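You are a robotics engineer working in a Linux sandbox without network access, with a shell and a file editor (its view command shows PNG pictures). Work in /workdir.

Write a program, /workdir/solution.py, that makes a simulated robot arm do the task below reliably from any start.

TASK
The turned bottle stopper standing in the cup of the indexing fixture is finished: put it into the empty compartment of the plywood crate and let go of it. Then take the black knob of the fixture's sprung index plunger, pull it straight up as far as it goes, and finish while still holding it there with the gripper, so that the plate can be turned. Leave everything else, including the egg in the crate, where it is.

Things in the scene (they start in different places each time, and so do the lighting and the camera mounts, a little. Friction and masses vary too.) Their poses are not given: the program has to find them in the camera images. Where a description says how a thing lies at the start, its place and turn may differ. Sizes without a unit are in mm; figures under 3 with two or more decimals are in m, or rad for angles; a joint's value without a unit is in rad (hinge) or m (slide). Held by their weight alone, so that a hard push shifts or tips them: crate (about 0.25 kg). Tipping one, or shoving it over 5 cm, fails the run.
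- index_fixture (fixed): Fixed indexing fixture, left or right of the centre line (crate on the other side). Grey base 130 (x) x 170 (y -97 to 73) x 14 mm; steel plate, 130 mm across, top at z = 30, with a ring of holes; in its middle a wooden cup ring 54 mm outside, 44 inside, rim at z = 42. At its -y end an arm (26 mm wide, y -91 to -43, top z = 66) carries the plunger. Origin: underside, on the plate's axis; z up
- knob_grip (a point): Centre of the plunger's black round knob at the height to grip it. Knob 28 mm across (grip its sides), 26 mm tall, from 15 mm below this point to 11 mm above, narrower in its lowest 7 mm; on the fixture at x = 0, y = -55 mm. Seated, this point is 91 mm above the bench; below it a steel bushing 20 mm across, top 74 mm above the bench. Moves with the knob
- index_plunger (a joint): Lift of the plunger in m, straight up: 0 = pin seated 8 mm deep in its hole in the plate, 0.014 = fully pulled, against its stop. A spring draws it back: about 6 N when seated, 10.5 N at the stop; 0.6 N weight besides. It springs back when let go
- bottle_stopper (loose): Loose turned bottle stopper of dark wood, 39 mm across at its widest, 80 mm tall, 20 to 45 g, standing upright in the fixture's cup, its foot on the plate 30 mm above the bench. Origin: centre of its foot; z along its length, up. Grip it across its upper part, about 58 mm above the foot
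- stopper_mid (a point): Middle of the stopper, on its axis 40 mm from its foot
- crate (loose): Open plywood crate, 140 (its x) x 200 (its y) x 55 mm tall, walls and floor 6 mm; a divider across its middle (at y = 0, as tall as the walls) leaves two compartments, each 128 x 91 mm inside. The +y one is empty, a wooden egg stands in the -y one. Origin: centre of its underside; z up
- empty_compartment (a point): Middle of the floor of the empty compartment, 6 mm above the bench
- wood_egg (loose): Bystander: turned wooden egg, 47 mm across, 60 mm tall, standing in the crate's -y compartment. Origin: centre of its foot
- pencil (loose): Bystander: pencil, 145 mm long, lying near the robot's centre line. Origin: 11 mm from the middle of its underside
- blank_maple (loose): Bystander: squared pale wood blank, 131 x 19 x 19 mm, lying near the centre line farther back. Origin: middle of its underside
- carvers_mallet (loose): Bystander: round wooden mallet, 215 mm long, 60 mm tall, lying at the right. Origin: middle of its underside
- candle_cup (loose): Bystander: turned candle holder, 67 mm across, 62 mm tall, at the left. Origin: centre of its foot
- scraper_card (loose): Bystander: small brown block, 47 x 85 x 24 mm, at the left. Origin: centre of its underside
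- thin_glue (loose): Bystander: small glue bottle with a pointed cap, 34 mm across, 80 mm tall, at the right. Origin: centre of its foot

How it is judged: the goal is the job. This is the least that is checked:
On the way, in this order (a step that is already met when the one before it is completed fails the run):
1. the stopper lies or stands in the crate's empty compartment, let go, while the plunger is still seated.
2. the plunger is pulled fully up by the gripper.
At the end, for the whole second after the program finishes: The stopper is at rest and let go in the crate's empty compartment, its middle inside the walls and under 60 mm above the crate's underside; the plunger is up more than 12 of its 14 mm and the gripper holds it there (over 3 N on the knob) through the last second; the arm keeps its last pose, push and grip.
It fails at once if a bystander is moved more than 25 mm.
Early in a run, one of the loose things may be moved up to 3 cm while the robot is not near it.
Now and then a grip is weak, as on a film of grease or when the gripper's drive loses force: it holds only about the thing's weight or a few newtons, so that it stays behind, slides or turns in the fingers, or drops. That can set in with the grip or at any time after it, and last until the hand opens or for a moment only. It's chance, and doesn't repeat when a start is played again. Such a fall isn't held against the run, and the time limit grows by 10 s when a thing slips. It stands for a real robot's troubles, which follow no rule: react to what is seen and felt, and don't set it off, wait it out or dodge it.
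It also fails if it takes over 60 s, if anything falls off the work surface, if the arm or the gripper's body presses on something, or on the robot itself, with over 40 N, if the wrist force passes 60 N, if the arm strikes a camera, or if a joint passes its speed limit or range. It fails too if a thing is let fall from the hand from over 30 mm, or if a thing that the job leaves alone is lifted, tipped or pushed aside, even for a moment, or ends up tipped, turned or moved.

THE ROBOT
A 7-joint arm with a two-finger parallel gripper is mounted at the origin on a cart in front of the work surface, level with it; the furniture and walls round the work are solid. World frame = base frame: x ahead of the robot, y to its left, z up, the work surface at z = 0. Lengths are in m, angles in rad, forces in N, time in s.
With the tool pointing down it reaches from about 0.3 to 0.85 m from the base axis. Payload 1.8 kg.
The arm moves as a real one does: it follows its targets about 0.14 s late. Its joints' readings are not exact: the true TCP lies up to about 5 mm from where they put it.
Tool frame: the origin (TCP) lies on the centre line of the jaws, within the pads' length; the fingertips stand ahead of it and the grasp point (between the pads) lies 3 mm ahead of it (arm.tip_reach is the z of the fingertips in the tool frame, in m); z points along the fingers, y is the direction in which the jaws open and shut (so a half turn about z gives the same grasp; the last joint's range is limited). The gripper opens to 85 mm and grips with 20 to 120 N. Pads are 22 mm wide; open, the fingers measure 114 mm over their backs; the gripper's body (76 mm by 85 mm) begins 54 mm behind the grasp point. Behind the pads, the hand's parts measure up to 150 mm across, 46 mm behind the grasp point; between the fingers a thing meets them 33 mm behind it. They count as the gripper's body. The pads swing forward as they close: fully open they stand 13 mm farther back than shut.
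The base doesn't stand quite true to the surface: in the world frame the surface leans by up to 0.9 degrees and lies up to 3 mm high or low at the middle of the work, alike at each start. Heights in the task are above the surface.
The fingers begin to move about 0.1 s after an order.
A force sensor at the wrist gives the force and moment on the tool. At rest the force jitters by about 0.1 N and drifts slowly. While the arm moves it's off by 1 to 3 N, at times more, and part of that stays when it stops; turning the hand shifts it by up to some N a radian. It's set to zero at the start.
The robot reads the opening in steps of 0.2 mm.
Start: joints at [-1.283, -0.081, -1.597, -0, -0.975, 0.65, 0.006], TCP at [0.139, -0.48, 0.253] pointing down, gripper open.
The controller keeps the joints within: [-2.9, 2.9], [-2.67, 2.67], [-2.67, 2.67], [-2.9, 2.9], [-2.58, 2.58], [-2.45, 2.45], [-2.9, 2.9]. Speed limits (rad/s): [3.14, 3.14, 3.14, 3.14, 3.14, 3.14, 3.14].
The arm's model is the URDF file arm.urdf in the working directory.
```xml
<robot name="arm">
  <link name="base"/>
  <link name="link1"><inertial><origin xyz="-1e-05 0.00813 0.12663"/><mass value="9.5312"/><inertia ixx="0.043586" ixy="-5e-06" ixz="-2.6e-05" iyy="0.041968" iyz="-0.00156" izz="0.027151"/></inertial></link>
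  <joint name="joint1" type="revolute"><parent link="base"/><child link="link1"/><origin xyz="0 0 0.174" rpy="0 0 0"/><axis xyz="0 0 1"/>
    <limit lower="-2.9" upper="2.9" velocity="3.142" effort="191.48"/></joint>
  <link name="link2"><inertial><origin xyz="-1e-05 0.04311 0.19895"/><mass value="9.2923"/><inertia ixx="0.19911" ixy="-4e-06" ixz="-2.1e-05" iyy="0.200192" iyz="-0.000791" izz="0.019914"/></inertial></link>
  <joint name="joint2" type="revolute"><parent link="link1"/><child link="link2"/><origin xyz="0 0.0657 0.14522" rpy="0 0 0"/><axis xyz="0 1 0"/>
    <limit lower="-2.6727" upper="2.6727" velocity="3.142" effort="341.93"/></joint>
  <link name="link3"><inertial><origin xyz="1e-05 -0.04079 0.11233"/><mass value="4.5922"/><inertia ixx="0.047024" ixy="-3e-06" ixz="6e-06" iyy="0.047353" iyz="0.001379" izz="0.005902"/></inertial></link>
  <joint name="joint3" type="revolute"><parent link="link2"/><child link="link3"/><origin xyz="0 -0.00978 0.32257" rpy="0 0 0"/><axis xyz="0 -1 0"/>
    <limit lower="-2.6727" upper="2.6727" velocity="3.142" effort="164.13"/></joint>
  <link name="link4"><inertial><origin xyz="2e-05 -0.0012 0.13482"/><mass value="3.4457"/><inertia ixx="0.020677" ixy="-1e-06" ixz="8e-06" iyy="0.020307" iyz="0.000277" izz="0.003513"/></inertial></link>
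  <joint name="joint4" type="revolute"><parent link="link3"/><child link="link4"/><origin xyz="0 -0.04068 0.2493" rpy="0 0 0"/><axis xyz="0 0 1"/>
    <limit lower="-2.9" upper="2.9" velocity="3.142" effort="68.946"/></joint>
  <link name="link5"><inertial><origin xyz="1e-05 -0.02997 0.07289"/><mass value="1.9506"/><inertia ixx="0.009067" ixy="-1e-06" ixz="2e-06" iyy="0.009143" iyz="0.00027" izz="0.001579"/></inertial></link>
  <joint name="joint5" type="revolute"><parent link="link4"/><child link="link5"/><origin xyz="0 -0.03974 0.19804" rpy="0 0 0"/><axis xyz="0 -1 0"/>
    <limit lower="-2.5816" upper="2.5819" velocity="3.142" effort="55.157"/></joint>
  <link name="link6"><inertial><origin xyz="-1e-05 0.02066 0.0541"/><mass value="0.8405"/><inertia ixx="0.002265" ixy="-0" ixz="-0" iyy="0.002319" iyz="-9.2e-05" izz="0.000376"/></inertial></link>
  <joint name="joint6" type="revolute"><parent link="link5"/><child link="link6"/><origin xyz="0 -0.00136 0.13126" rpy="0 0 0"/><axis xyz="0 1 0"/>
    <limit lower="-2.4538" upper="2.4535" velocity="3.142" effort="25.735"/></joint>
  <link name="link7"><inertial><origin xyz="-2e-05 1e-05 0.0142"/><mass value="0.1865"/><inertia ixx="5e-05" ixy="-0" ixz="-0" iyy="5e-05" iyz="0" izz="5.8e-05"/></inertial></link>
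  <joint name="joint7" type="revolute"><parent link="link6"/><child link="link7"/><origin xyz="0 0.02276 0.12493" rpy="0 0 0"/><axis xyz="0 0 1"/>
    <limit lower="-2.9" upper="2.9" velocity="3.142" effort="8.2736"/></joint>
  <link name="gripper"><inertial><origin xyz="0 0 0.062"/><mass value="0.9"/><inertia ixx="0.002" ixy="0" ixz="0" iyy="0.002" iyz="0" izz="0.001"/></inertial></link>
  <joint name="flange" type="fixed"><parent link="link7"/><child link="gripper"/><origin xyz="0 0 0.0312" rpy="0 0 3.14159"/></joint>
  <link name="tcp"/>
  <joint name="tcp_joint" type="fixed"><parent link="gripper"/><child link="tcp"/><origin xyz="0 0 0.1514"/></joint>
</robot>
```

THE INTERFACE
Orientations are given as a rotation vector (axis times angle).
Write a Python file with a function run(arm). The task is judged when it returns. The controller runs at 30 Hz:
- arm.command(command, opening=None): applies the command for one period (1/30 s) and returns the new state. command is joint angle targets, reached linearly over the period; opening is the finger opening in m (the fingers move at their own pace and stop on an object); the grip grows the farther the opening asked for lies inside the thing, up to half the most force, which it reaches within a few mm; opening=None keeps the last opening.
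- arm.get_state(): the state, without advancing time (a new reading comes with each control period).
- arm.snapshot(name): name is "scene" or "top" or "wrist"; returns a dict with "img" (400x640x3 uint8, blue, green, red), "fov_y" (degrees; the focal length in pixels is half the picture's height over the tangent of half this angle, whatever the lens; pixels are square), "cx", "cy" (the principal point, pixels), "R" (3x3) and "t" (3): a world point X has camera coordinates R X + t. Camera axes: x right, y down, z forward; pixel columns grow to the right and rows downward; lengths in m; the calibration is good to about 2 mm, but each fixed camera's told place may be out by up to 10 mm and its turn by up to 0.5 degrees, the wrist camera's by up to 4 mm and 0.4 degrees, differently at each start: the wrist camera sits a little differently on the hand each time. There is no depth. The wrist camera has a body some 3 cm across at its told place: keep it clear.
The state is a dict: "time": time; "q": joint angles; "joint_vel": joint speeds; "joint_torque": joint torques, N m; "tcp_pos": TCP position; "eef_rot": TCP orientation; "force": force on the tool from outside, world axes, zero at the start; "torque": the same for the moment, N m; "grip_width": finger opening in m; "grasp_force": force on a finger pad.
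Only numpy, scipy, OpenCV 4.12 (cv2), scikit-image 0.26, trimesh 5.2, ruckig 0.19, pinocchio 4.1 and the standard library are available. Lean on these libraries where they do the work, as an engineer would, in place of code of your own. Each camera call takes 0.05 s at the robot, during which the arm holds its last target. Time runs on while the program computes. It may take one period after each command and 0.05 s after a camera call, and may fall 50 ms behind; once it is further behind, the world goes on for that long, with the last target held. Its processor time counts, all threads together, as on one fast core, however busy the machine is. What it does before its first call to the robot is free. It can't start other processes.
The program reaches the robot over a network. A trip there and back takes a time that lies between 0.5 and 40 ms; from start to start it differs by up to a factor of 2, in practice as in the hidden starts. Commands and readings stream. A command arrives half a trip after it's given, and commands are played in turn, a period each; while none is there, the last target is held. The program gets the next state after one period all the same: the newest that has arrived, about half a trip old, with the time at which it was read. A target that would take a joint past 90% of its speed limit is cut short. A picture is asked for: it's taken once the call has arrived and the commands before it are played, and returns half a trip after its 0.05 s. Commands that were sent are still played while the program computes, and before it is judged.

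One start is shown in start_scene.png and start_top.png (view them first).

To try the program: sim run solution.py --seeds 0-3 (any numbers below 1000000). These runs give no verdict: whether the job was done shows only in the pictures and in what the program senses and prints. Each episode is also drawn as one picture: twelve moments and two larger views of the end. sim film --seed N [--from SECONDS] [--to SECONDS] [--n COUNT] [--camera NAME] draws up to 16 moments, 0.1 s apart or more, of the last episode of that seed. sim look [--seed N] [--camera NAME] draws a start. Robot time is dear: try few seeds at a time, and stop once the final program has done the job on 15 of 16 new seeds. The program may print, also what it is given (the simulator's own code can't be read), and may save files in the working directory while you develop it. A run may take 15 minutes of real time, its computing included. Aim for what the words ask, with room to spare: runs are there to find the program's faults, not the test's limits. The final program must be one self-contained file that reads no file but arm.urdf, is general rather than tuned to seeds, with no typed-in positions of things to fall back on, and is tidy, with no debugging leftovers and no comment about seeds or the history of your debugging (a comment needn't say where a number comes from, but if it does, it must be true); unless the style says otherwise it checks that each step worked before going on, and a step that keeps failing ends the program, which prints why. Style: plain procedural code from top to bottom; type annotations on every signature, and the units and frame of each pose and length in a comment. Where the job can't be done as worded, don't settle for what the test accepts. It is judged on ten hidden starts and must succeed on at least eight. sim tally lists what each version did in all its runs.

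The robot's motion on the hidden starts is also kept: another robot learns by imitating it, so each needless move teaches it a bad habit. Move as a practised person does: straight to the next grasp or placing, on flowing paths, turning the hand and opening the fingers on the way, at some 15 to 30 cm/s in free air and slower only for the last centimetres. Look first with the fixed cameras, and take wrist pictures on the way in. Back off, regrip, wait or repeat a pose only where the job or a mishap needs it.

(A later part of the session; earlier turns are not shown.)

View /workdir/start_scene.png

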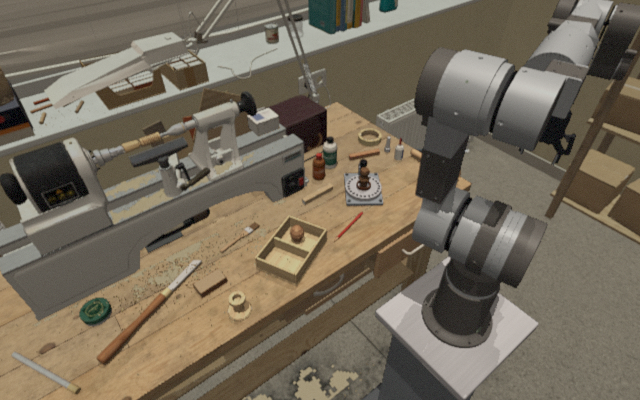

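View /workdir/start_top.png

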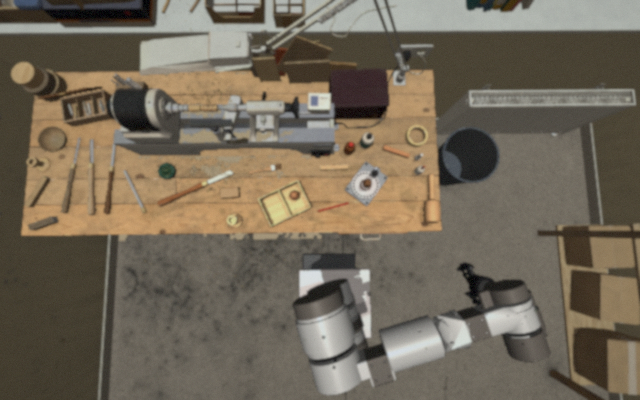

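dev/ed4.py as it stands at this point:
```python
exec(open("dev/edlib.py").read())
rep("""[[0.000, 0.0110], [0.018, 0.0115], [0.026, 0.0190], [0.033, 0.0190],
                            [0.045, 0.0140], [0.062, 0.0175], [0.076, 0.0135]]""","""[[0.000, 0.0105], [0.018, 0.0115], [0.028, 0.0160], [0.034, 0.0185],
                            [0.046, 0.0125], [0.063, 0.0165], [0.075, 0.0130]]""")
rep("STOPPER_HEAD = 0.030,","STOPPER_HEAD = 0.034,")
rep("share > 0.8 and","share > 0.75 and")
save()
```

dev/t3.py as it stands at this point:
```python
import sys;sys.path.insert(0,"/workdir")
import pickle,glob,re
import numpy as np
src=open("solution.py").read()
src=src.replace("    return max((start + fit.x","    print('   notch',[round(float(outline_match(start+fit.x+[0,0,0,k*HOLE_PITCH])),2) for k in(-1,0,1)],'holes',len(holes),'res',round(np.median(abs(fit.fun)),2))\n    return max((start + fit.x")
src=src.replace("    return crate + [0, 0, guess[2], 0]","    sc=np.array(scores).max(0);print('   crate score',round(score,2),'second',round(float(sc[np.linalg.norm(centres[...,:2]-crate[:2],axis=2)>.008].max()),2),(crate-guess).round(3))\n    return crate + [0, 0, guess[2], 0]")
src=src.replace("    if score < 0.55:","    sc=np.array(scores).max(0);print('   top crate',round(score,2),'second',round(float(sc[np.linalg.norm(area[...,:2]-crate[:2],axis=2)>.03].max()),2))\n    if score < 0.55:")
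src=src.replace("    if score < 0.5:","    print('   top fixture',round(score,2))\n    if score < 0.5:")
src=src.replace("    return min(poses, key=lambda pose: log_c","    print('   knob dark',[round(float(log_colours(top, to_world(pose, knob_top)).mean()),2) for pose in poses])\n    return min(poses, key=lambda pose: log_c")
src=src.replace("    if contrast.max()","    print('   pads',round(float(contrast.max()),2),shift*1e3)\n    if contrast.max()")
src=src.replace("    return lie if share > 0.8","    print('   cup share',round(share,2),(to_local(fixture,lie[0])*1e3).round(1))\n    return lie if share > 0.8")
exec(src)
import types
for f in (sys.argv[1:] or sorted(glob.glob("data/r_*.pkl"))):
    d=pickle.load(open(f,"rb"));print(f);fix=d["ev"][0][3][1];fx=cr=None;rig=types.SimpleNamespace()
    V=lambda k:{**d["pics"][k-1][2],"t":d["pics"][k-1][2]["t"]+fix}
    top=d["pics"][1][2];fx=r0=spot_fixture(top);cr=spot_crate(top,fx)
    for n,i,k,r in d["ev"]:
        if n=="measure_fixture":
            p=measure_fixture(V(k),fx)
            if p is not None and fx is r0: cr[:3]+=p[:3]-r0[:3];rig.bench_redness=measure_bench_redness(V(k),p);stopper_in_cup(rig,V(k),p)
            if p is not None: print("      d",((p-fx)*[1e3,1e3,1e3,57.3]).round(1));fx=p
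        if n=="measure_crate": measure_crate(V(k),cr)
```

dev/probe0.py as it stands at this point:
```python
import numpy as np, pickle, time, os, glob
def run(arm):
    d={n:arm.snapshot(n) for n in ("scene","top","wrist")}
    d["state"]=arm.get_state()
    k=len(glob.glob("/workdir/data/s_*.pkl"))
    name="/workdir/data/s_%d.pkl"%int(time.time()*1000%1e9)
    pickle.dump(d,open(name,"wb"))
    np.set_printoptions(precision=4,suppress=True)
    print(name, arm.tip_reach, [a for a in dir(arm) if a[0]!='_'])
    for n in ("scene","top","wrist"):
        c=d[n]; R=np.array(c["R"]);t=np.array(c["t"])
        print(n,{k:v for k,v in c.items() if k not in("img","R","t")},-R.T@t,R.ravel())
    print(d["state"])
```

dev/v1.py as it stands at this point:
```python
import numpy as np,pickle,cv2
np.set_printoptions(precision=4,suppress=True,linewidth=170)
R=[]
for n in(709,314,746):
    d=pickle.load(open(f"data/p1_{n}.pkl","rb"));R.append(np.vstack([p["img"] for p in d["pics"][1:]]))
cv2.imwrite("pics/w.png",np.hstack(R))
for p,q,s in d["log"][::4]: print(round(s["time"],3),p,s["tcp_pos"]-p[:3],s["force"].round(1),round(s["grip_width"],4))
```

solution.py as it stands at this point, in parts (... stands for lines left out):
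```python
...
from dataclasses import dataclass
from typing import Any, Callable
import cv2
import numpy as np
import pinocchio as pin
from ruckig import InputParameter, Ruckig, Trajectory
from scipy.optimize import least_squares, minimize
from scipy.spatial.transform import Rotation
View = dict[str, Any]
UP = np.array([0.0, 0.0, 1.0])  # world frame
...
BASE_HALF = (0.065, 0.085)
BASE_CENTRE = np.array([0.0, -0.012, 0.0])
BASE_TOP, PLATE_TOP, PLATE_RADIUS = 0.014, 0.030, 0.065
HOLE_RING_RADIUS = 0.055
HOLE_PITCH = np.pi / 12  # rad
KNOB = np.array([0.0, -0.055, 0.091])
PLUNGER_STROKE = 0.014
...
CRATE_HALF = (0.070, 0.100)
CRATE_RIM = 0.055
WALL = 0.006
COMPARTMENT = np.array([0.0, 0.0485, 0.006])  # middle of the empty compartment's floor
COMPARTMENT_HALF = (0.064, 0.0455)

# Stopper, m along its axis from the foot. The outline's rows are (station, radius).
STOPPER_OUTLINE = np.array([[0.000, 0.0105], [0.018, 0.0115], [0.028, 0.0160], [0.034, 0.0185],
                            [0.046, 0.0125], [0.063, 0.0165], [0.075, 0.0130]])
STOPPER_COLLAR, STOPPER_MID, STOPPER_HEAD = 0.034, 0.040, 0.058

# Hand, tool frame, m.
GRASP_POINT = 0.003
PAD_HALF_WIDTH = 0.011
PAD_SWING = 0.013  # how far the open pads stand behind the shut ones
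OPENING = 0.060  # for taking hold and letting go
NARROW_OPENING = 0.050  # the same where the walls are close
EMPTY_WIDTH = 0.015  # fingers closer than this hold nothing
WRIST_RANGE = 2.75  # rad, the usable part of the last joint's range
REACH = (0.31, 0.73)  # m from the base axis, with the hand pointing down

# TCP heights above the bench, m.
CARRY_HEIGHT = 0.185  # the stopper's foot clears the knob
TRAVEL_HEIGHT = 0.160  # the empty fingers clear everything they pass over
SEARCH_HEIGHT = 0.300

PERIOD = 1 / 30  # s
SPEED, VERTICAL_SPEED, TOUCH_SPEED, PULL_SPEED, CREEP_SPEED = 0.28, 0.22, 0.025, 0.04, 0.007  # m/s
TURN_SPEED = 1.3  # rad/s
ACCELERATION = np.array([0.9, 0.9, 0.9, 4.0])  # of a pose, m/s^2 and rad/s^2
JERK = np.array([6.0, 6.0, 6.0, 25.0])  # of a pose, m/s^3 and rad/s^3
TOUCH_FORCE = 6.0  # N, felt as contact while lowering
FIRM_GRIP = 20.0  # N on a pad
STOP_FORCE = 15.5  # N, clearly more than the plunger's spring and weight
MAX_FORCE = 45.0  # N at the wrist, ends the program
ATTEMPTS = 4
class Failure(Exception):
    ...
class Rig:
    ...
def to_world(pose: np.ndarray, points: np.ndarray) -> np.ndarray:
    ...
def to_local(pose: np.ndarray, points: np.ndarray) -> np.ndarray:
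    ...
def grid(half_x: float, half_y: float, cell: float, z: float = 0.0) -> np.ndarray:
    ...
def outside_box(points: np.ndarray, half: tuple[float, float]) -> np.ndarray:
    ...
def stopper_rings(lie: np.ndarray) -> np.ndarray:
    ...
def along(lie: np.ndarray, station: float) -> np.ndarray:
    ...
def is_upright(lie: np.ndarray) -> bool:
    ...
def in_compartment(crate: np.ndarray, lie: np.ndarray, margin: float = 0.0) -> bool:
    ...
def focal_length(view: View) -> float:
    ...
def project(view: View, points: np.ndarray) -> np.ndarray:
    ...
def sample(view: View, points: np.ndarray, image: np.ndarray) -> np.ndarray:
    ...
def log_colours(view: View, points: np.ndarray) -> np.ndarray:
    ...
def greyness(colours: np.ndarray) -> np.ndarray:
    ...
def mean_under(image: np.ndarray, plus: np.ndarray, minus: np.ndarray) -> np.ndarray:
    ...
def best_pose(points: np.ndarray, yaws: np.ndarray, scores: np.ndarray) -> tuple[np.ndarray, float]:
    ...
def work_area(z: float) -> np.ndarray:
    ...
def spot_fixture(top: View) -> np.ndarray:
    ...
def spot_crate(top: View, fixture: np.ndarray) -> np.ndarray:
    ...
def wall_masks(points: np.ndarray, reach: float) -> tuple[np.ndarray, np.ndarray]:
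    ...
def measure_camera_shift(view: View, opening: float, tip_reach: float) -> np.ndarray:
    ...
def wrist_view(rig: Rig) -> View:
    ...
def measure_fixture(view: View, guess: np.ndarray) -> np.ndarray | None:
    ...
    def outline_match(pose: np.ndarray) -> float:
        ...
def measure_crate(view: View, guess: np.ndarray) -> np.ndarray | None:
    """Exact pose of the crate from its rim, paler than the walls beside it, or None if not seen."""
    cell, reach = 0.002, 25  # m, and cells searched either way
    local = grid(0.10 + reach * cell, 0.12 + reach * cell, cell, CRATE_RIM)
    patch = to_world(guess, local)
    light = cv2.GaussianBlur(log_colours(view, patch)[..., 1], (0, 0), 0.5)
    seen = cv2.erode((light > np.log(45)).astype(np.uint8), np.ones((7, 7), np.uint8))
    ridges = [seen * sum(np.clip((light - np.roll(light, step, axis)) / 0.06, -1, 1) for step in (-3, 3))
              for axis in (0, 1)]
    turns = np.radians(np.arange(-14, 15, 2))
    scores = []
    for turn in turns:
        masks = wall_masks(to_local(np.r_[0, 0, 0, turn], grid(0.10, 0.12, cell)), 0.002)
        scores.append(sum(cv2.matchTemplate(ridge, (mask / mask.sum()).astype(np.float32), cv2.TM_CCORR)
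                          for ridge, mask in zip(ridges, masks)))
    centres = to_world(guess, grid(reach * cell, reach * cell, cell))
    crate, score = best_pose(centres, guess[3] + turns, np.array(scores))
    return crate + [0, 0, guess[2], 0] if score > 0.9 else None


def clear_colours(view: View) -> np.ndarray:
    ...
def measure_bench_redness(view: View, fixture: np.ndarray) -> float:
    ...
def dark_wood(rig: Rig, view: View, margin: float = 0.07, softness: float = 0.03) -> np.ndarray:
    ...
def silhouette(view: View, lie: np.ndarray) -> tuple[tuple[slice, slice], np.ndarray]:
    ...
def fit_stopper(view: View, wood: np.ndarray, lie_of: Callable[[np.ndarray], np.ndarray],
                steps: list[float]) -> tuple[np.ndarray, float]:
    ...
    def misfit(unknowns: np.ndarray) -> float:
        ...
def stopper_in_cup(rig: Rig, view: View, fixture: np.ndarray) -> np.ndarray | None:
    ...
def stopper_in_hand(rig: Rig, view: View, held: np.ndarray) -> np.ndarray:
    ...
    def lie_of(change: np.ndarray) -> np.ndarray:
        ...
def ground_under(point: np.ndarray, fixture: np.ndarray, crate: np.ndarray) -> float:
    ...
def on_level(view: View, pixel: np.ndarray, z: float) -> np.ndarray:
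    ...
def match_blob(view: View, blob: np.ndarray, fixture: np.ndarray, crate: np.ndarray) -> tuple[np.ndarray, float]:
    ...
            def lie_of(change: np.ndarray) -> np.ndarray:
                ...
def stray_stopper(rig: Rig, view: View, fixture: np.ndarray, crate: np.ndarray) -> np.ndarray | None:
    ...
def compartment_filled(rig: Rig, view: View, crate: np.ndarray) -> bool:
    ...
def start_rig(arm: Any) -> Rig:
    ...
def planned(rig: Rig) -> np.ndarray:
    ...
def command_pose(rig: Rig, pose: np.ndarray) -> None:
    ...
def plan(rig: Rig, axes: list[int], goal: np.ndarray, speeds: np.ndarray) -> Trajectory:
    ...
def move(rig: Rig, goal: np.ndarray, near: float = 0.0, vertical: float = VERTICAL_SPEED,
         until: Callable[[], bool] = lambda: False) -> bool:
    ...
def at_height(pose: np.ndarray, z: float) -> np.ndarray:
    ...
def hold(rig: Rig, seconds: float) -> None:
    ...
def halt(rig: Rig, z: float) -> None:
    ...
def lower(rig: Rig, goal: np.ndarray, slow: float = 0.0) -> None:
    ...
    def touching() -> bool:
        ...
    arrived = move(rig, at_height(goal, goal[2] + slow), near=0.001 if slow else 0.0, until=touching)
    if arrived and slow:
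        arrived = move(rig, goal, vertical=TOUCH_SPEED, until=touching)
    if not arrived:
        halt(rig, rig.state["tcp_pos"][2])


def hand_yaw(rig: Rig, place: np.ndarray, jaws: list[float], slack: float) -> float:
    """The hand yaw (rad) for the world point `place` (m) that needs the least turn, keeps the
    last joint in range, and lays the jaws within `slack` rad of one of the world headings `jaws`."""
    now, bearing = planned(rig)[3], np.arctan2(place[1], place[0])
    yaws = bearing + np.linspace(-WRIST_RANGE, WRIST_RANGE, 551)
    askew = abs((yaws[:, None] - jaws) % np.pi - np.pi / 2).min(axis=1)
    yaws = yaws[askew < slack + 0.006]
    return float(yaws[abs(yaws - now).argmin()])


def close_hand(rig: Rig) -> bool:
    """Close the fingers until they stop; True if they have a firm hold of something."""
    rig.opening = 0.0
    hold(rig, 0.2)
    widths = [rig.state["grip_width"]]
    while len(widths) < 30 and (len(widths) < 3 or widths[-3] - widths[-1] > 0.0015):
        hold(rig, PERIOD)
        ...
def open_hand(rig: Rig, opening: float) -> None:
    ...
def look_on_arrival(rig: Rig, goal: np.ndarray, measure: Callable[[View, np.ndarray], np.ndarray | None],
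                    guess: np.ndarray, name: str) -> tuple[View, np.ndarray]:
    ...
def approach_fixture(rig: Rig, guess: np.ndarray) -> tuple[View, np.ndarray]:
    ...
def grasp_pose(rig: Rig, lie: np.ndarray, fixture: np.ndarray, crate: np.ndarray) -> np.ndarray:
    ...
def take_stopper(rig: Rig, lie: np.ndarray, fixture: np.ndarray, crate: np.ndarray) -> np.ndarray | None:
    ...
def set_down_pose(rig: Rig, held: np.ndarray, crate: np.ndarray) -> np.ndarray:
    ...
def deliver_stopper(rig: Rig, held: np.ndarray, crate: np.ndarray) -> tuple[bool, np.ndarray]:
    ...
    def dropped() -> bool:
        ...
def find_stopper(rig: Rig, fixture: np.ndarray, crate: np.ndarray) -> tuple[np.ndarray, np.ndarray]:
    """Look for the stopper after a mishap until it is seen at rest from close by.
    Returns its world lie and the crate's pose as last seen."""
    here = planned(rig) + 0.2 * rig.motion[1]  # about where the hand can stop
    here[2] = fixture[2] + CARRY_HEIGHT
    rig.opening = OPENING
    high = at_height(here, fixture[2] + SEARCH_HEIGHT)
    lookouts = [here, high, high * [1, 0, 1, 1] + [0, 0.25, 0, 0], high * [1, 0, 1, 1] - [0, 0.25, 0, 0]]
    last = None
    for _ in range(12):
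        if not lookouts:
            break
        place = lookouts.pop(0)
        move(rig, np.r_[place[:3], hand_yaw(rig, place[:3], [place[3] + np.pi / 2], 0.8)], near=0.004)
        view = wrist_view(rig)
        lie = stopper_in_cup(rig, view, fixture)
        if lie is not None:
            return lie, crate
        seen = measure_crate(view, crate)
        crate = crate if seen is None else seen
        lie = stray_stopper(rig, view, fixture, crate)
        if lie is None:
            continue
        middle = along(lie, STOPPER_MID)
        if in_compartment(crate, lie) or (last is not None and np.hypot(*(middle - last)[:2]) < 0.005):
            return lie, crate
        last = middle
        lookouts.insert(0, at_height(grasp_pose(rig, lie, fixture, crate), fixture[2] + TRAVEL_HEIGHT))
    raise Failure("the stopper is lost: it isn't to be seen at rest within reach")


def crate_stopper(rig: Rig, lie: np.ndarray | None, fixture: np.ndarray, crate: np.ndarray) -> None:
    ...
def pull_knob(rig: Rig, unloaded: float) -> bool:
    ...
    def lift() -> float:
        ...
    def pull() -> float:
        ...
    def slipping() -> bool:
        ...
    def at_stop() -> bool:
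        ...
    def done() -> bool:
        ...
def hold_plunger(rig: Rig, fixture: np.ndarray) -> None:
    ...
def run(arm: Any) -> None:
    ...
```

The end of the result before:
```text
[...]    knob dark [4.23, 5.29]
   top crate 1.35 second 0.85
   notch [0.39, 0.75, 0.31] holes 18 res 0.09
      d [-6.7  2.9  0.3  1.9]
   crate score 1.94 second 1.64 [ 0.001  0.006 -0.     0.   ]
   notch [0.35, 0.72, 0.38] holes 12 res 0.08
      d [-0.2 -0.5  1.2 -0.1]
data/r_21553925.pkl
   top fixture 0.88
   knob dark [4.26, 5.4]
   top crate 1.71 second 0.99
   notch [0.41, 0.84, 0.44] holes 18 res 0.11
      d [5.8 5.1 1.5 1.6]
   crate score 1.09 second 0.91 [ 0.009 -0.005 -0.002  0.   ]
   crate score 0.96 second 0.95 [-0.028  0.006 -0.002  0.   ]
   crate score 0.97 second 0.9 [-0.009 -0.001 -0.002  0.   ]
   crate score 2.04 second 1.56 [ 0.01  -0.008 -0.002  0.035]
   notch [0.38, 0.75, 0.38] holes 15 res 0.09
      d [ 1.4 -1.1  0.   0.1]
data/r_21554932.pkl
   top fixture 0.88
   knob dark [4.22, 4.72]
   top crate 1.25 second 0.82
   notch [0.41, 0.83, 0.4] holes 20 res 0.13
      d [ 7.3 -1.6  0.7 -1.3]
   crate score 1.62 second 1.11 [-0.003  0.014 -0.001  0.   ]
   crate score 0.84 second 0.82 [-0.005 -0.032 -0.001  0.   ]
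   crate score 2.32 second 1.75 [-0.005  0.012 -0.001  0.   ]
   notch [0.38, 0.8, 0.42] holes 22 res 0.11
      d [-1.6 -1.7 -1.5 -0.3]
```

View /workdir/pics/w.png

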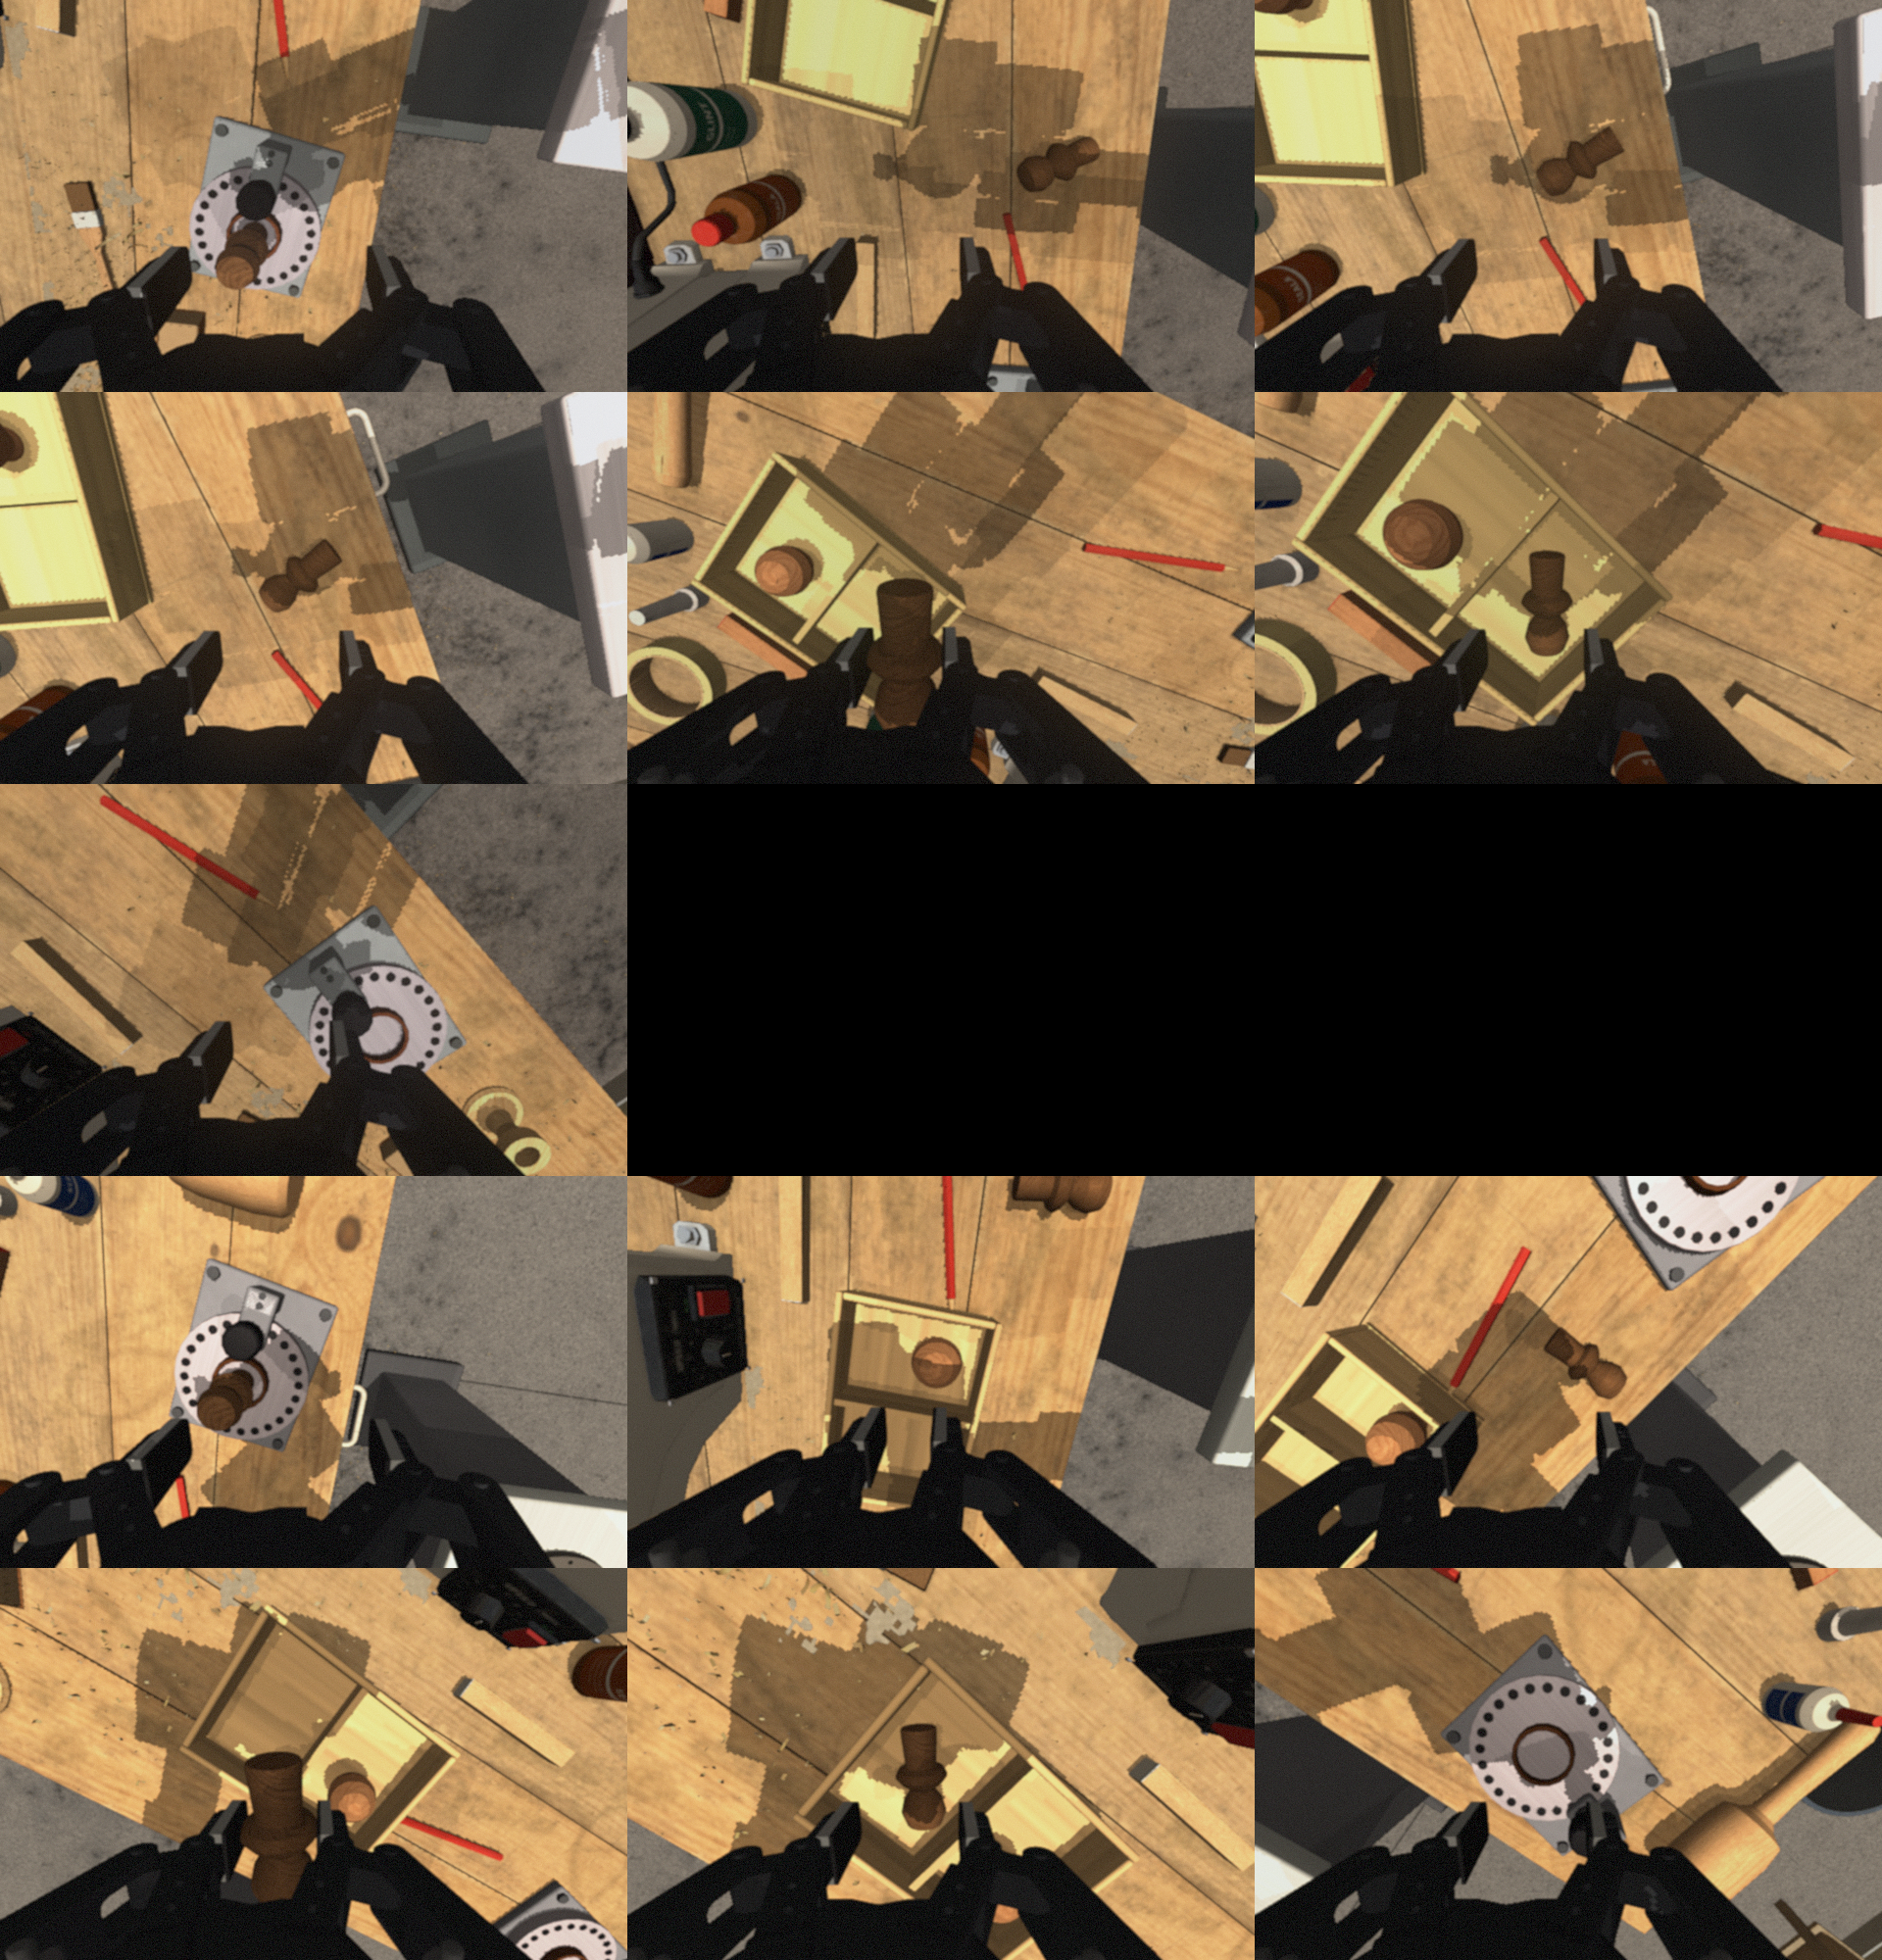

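```bash
cd /workdir; cat > dev/ed5.py <<'E'
exec(open("dev/edlib.py").read())
rep("if score > 0.9 else","if score > 1.35 else")
rep("""[[0.000, 0.0105], [0.018, 0.0115], [0.028, 0.0160], [0.034, 0.0185],
                            [0.046, 0.0125], [0.063, 0.0165], [0.075, 0.0130]]""","""[[0.000, 0.0110], [0.027, 0.0115], [0.035, 0.0185], [0.046, 0.0105],
                            [0.056, 0.0155], [0.064, 0.0165], [0.076, 0.0125]]""")
rep("STOPPER_HEAD = 0.034,","STOPPER_HEAD = 0.035,")
fn("hand_yaw",'''
def hand_yaw(rig: Rig, place: np.ndarray, jaws: list[float], slack: float) -> float:
    """The hand yaw (rad) for the world point `place` (m) that lays the jaws within `slack` rad of
    one of the world headings `jaws` with the least turn, keeping the last joint in range and the
    camera away from the back of the bench."""
    yaws = np.arctan2(place[1], place[0]) + np.linspace(-WRIST_RANGE, WRIST_RANGE, 551)
    askew = abs((yaws[:, None] - jaws) % np.pi - np.pi / 2).min(axis=1)
    yaws = yaws[askew < slack + 0.006]
    camera = -rig.camera["R"].T @ rig.camera["t"]  # m, tool frame
    overhang = np.maximum(place[0] + camera[0] * np.cos(yaws) + camera[1] * np.sin(yaws) - CAMERA_LIMIT, 0)
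    return float(yaws[(abs(yaws - planned(rig)[3]) + 60 * overhang).argmin()])
''')
rep("with the hand pointing down\n","with the hand pointing down\nCAMERA_LIMIT = 0.66  # m, world x; the lathe and the bottles stand beyond it\n")
rep('''    high = at_height(here, fixture[2] + SEARCH_HEIGHT)
    lookouts = [here, high, high * [1, 0, 1, 1] + [0, 0.25, 0, 0], high * [1, 0, 1, 1] - [0, 0.25, 0, 0]]
''','''    lookouts = [here]
    for y in (here[1], *sorted((-0.25, 0.25), key=lambda side: abs(side - here[1]))):
        place = np.array([np.clip(here[0], 0.40, 0.55), y, fixture[2] + SEARCH_HEIGHT])
        lookouts.append(np.r_[place, hand_yaw(rig, place, [0.0], np.pi)])
''')
rep('''        place = lookouts.pop(0)
        move(rig, np.r_[place[:3], hand_yaw(rig, place[:3], [place[3] + np.pi / 2], 0.8)], near=0.004)
''','''        move(rig, lookouts.pop(0), near=0.004)
''')
save()
E
python3 dev/ed5.py; sed -i 's/^    return lie if share > 0.8/XX/; s/return lie if share > 0.8/return lie if share > 0.75/g' dev/t3.py
cat > dev/t6.py <<'E'
import sys;sys.path.insert(0,"/workdir")
import pickle,glob,types,time
import solution as S
from solution import *
np.set_printoptions(precision=3,suppress=True)
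mb=S.match_blob
def spy(v,b,f,c):
    r=mb(v,b,f,c);print("      blob",along(r[0],.04),r[0][1],round(r[1],2));return r
S.match_blob=spy
for f in sys.argv[1:]:
    d=pickle.load(open(f,"rb"));fix=d["ev"][0][3][1]
    E=lambda n:[e for e in d["ev"] if e[0]==n and e[3] is not None]
    fx=E("measure_fixture")[0][3];rig=types.SimpleNamespace(bench_redness=E("measure_bench_redness")[0][3]);cr=(E("measure_crate") or E("spot_crate"))[-1][3]
    for k in range(2,len(d["pics"])):
        v=d["pics"][k][2];v={**v,"t":v["t"]+fix};print(f,k+1);t=time.process_time();r=stray_stopper(rig,v,fx,cr);print("   ->",r is not None,round(time.process_time()-t,2))
E
python3 dev/t6.py data/r_21553925.pkl data/r_21554932.pkl data/r_21537240.pkl; python3 dev/t3.py | grep cup; sim run dev/probe0.py --seeds 100-115 | grep -c ran
```

```bash
cd /workdir; cat > dev/t7.py <<'E'
import sys;sys.path.insert(0,"/workdir")
exec(open("dev/t3.py").read().split("import types")[0].replace(",2))\\n    if score < 0.55",",2),area[np.unravel_index((sc*(np.linalg.norm(area[...,:2]-crate[:2],axis=2)>.03)).argmax(),sc.shape)][:2]-crate[:2])\\n    if score < 0.55"))
np.set_printoptions(precision=3,suppress=True)
T=[]
for f in sorted(glob.glob("data/start_*.pkl"))+sorted(glob.glob("data/s_*.pkl")):
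    d=pickle.load(open(f,"rb"));top=d["top"];print(f);fx=spot_fixture(top);cr=spot_crate(top,fx);print("   ",fx,cr)
    s=d["state"];v=d["wrist"];tool=Rotation.from_rotvec(s["eef_rot"]).as_matrix()
    measure_camera_shift({**v,"R":v["R"]@tool,"t":v["R"]@s["tcp_pos"]+v["t"]},s["grip_width"],.022)
    im=cv2.resize(top["img"][130:250,220:440],None,fx=2,fy=2,interpolation=cv2.INTER_CUBIC)
    P=lambda p,x:((project(top,to_world(p,np.array(x)))-[220,130]+.5)*2).astype(np.int32)
    cv2.polylines(im,[P(cr,[[-.07,0,.055],[.07,0,.055],[.07,.1,.055],[-.07,.1,.055]])],True,(0,0,255));cv2.line(im,*P(fx,[[0,0,.1],[0,-.055,.1]]),(0,255,0));T.append(im)
cv2.imwrite("pics/w.png",np.vstack([np.hstack(T[i:i+4]) for i in range(0,24,4)]))
E
python3 dev/t7.py | paste - - - - - - | tr -s ' '
```

View /workdir/pics/w.png

```text
data/r_21553925.pkl 3
      blob [0.444 0.27  0.072] [0. 0. 1.] 0.9
   -> True 0.17
data/r_21553925.pkl 4
      blob [ 0.426 -0.093  0.02 ] [0.924 0.382 0.   ] 0.9
   -> True 0.15
data/r_21553925.pkl 5
      blob [ 0.414 -0.105  0.02 ] [0.96  0.281 0.   ] 0.94
   -> True 0.14
data/r_21553925.pkl 6
      blob [ 0.414 -0.104  0.02 ] [0.962 0.273 0.   ] 0.93
   -> True 0.13
data/r_21553925.pkl 7
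      blob [ 0.587 -0.297  0.048] [-0.129  0.435  0.891] 0.84
      blob [ 0.586 -0.296  0.048] [-0.106  0.441  0.891] 0.82
      blob [ 0.587 -0.296  0.048] [-0.165  0.422  0.891] 0.84
   -> False 0.45
data/r_21553925.pkl 8
      blob [ 0.588 -0.298  0.048] [-0.07   0.448  0.891] 0.84
      blob [ 0.61  -0.205  0.026] [0.91  0.414 0.   ] 0.86
   -> True 0.29
data/r_21553925.pkl 9
   -> False 0.05
data/r_21554932.pkl 3
      blob [ 0.438 -0.269  0.071] [0. 0. 1.] 0.94
   -> True 0.14
data/r_21554932.pkl 4
      blob [ 0.4   -0.088  0.019] [-0.999 -0.044  0.   ] 0.97
      blob [0.488 0.066 0.047] [-0.  0.  1.] 0.89
   -> True 0.22
data/r_21554932.pkl 5
      blob [ 0.4   -0.089  0.019] [-0.999 -0.048  0.   ] 0.95
      blob [0.486 0.058 0.047] [-0.005 -0.454  0.891] 0.79
   -> True 0.17
data/r_21554932.pkl 6
      blob [0.491 0.073 0.047] [-0. -0.  1.] 0.86
      blob [0.491 0.072 0.047] [-0. -0.  1.] 0.86
      blob [0.491 0.073 0.047] [-0. -0.  1.] 0.85
   -> False 0.43
data/r_21554932.pkl 7
      blob [0.515 0.166 0.025] [-0.751 -0.66   0.   ] 0.93
   -> True 0.16
data/r_21554932.pkl 8
      blob [ 0.463 -0.437  0.019] [-1.    -0.019  0.   ] 0.49
      blob [ 0.378 -0.054  0.019] [-0.203  0.979  0.   ] 0.66
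   -> False 0.32
data/r_21537240.pkl 3
      blob [0.444 0.27  0.071] [0. 0. 1.] 0.91
   -> True 0.13
data/r_21537240.pkl 4
      blob [0.445 0.269 0.071] [0. 0. 1.] 0.9
   -> True 0.14
data/r_21537240.pkl 5
      blob [0.445 0.269 0.071] [-0.  0.  1.] 0.84
   -> True 0.15
data/r_21537240.pkl 6
      blob [0.445 0.27  0.071] [-0.  0.  1.] 0.81
      blob [0.351 0.157 0.041] [0. 0. 1.] 0.61
      blob [0.444 0.27  0.071] [-0.  0.  1.] 0.85
   -> True 0.41
data/r_21537240.pkl 7
      blob [ 0.585 -0.297  0.047] [ 0. -0.  1.] 0.87
      blob [ 0.377 -0.406  0.02 ] [0.994 0.111 0.   ] 0.74
      blob [ 0.585 -0.297  0.047] [ 0. -0.  1.] 0.87
      blob [ 0.372 -0.047  0.02 ] [0.097 0.995 0.   ] 0.61
      blob [ 0.585 -0.297  0.047] [ 0. -0.  1.] 0.87
   -> True 0.55
   cup share 0.97 [-0.2  1.6 30. ]
   cup share 0.98 [-0.9 -0.  30. ]
   cup share 0.99 [-0.4  0.4 30. ]
   cup share 0.96 [ 0.9  0.8 30. ]
   cup share 0.98 [ 1.2  1.4 30. ]
   cup share 0.96 [ 0.3 -1.2 30. ]
   cup share 0.98 [-1.4 -0.4 30. ]
   cup share 0.96 [ 1.   0.6 30. ]
   cup share 0.97 [ 0.8  1.6 30. ]
   cup share 0.98 [ 0.7  0.7 30. ]
16
```

```text
data/start_0.pkl	 top fixture 0.84	 knob dark [4.17, 5.34]	 top crate 1.22 second 0.76 [ 0.02 -0.088]	 [ 0.472 0.209 0. -0.698] [ 0.532 -0.216 0. 0.262]	 pads 3.6 [ 0. -1.75 3.25]
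data/start_1.pkl	 top fixture 0.85	 knob dark [3.87, 4.32]	 top crate 1.21 second 1.08 [-0.232 -0.312]	 [ 0.555 -0.185 0. 0.436] [ 0.476 0.204 0. -0.087]	 pads 3.96 [-0.5 2.25 2.25]
data/start_2.pkl	 top fixture 0.85	 knob dark [4.23, 5.29]	 top crate 1.35 second 0.85 [-0.028 -0.012]	 [ 0.482 0.246 0. -0.524] [ 0.504 -0.152 0. -0.436]	 pads 4.11 [ 0.75 -1. 1.25]
data/start_3.pkl	 top fixture 0.82	 knob dark [4.52, 5.32]	 top crate 1.06 second 0.74 [-0.076 -0.276]	 [0.441 0.116 0. 0.262] [ 0.464 -0.116 0. 0.175]	 pads 4.05 [-2.25 -0.5 3.5 ]
data/start_4.pkl	 top fixture 0.88	 knob dark [4.26, 5.4]	 top crate 1.71 second 0.99 [0.032 0.088]	 [ 0.438 0.264 0. -0.175] [ 0.576 -0.248 0. -0.349]	 pads 3.44 [-2.5 -0.5 -1.5]
data/start_5.pkl	 top fixture 0.88	 knob dark [4.22, 4.72]	 top crate 1.25 second 0.82 [0.008 0.092]	 [ 0.43 -0.268 0. -0.175] [ 0.508 0.108 0. -0.087]	 pads 4.48 [-5. -1.5 0. ]
data/start_6.pkl	 top fixture 0.8	 knob dark [4.39, 5.3]	 top crate 1.48 second 0.86 [-0.016 -0.096]	 [0.455 0.152 0. 0.087] [ 0.588 -0.22 0. -0.175]	 pads 4.29 [-1.75 -1.75 5.25]
data/start_7.pkl	 top fixture 0.86	 knob dark [4.21, 4.9]	 top crate 1.2 second 0.77 [-0.012 -0.028]	 [ 0.48 -0.096 0. 0. ] [0.52 0.152 0. 0.349]	 pads 4.5 [-1.75 0.5 3. ]
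data/s_215651029.pkl	 top fixture 0.78	 knob dark [4.47, 5.28]	 top crate 1.23 second 0.74 [ 0.008 -0.084]	 [0.442 0.244 0. 0.175] [ 0.472 -0.18 0. 0.087]	 pads 3.87 [-3.5 0. -1.75]
data/s_215651387.pkl	 top fixture 0.84	 knob dark [4.19, 5.02]	 top crate 1.05 second 0.75 [-0.02 -0.024]	 [ 0.459 -0.184 0. -0.262] [ 0.516 0.148 0. -0.087]	 pads 4.41 [-0.5 -0.75 3. ]
data/s_215651718.pkl	 top fixture 0.79	 knob dark [4.44, 5.41]	 top crate 1.63 second 0.98 [-0.04 -0.084]	 [ 0.475 0.094 0. -0.611] [ 0.544 -0.216 0. -0.349]	 pads 3.14 [-0.5 -2. 1.25]
data/s_215655039.pkl	 top fixture 0.86	 knob dark [4.53, 5.34]	 top crate 1.58 second 0.85 [-0.132 -0.368]	 [ 0.437 0.315 0. -0.436] [ 0.512 -0.132 0. 0.436]	 pads 2.93 [0.5 0. 2. ]
data/s_215660052.pkl	 top fixture 0.83	 knob dark [4.14, 5.13]	 top crate 1.37 second 0.78 [-0.004 -0.096]	 [ 0.447 0.328 0. -0.262] [ 0.436 -0.216 0. -0.087]	 pads 2.98 [0. 0.75 2. ]
data/s_215661176.pkl	 top fixture 0.74	 knob dark [3.64, 4.45]	 top crate 1.33 second 0.95 [ 0.036 -0.012]	 [ 0.521 -0.208 0. 0.262] [ 0.516 0.164 0. -0.349]	 pads 2.63 [-2.25 -0.75 2.75]
data/s_215664556.pkl	 top fixture 0.85	 knob dark [4.59, 5.38]	 top crate 1.6 second 0.85 [-0.028 0.012]	 [ 0.454 0.288 0. -0.175] [ 0.516 -0.14 0. 0. ]	 pads 4.1 [-2.5 -4. 3.25]
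data/s_215664557.pkl	 top fixture 0.86	 knob dark [4.13, 5.31]	 top crate 1.6 second 0.85 [-0.028 0.012]	 [0.421 0.116 0. 0.262] [ 0.472 -0.296 0. 0.524]	 pads 4.09 [-2. -1.5 0.5]
data/s_215668502.pkl	 top fixture 0.81	 knob dark [4.21, 5.34]	 top crate 1.04 second 0.73 [-0.12 -0.14]	 [0.492 0.176 0. 0. ] [ 0.508 -0.252 0. 0.436]	 pads 2.67 [ 1. 0.25 -0.5 ]
data/s_215669589.pkl	 top fixture 0.7	 knob dark [4.22, 4.74]	 top crate 1.15 second 0.82 [-0.008 0.092]	 [ 0.582 -0.172 0. 0.175] [0.396 0.336 0. 0. ]	 pads 4.02 [-3.25 -4. 1.75]
data/s_215672979.pkl	 top fixture 0.78	 knob dark [3.67, 4.73]	 top crate 1.22 second 1.05 [-0.224 -0.548]	 [ 0.558 -0.256 0. -0.175] [0.464 0.264 0. 0.175]	 pads 3.77 [ 0.25 -0.5 3.75]
data/s_215673076.pkl	 top fixture 0.88	 knob dark [3.9, 5.07]	 top crate 1.09 second 0.84 [-0.276 0.548]	 [0.434 0.232 0. 0.175] [ 0.516 -0.3 0. 0.524]	 pads 3.21 [-0.5 -1.25 2.25]
data/s_215678569.pkl	 top fixture 0.69	 knob dark [4.2, 4.72]	 top crate 1.25 second 0.73 [-0.056 -0.572]	 [ 0.556 -0.243 0. 0.698] [0.456 0.2 0. 0.087]	 pads 4.55 [-5.5 -0.75 1.75]
data/s_215679466.pkl	 top fixture 0.87	 knob dark [3.97, 5.12]	 top crate 1.05 second 0.74 [-0.012 -0.028]	 [ 0.464 0.233 0. -0.698] [ 0.512 -0.232 0. -0.262]	 pads 4.19 [-2.5 -2.75 2.5 ]
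data/s_215681708.pkl	 top fixture 0.83	 knob dark [3.94, 4.92]	 top crate 1.54 second 0.88 [-0.124 -0.516]	 [ 0.43 -0.204 0. 0.175] [ 0.508 0.132 0. -0.087]	 pads 4.33 [-3.75 -0.25 -2.25]
data/s_215681761.pkl	 top fixture 0.82	 knob dark [4.09, 4.97]	 top crate 1.44 second 0.88 [ 0.316 -0.54 ]	 [ 0.504 -0.273 0. 0.349] [ 0.48 0.12 0. -0.524]	 pads 4.44 [-0.75 -0.5 -0.25]
```

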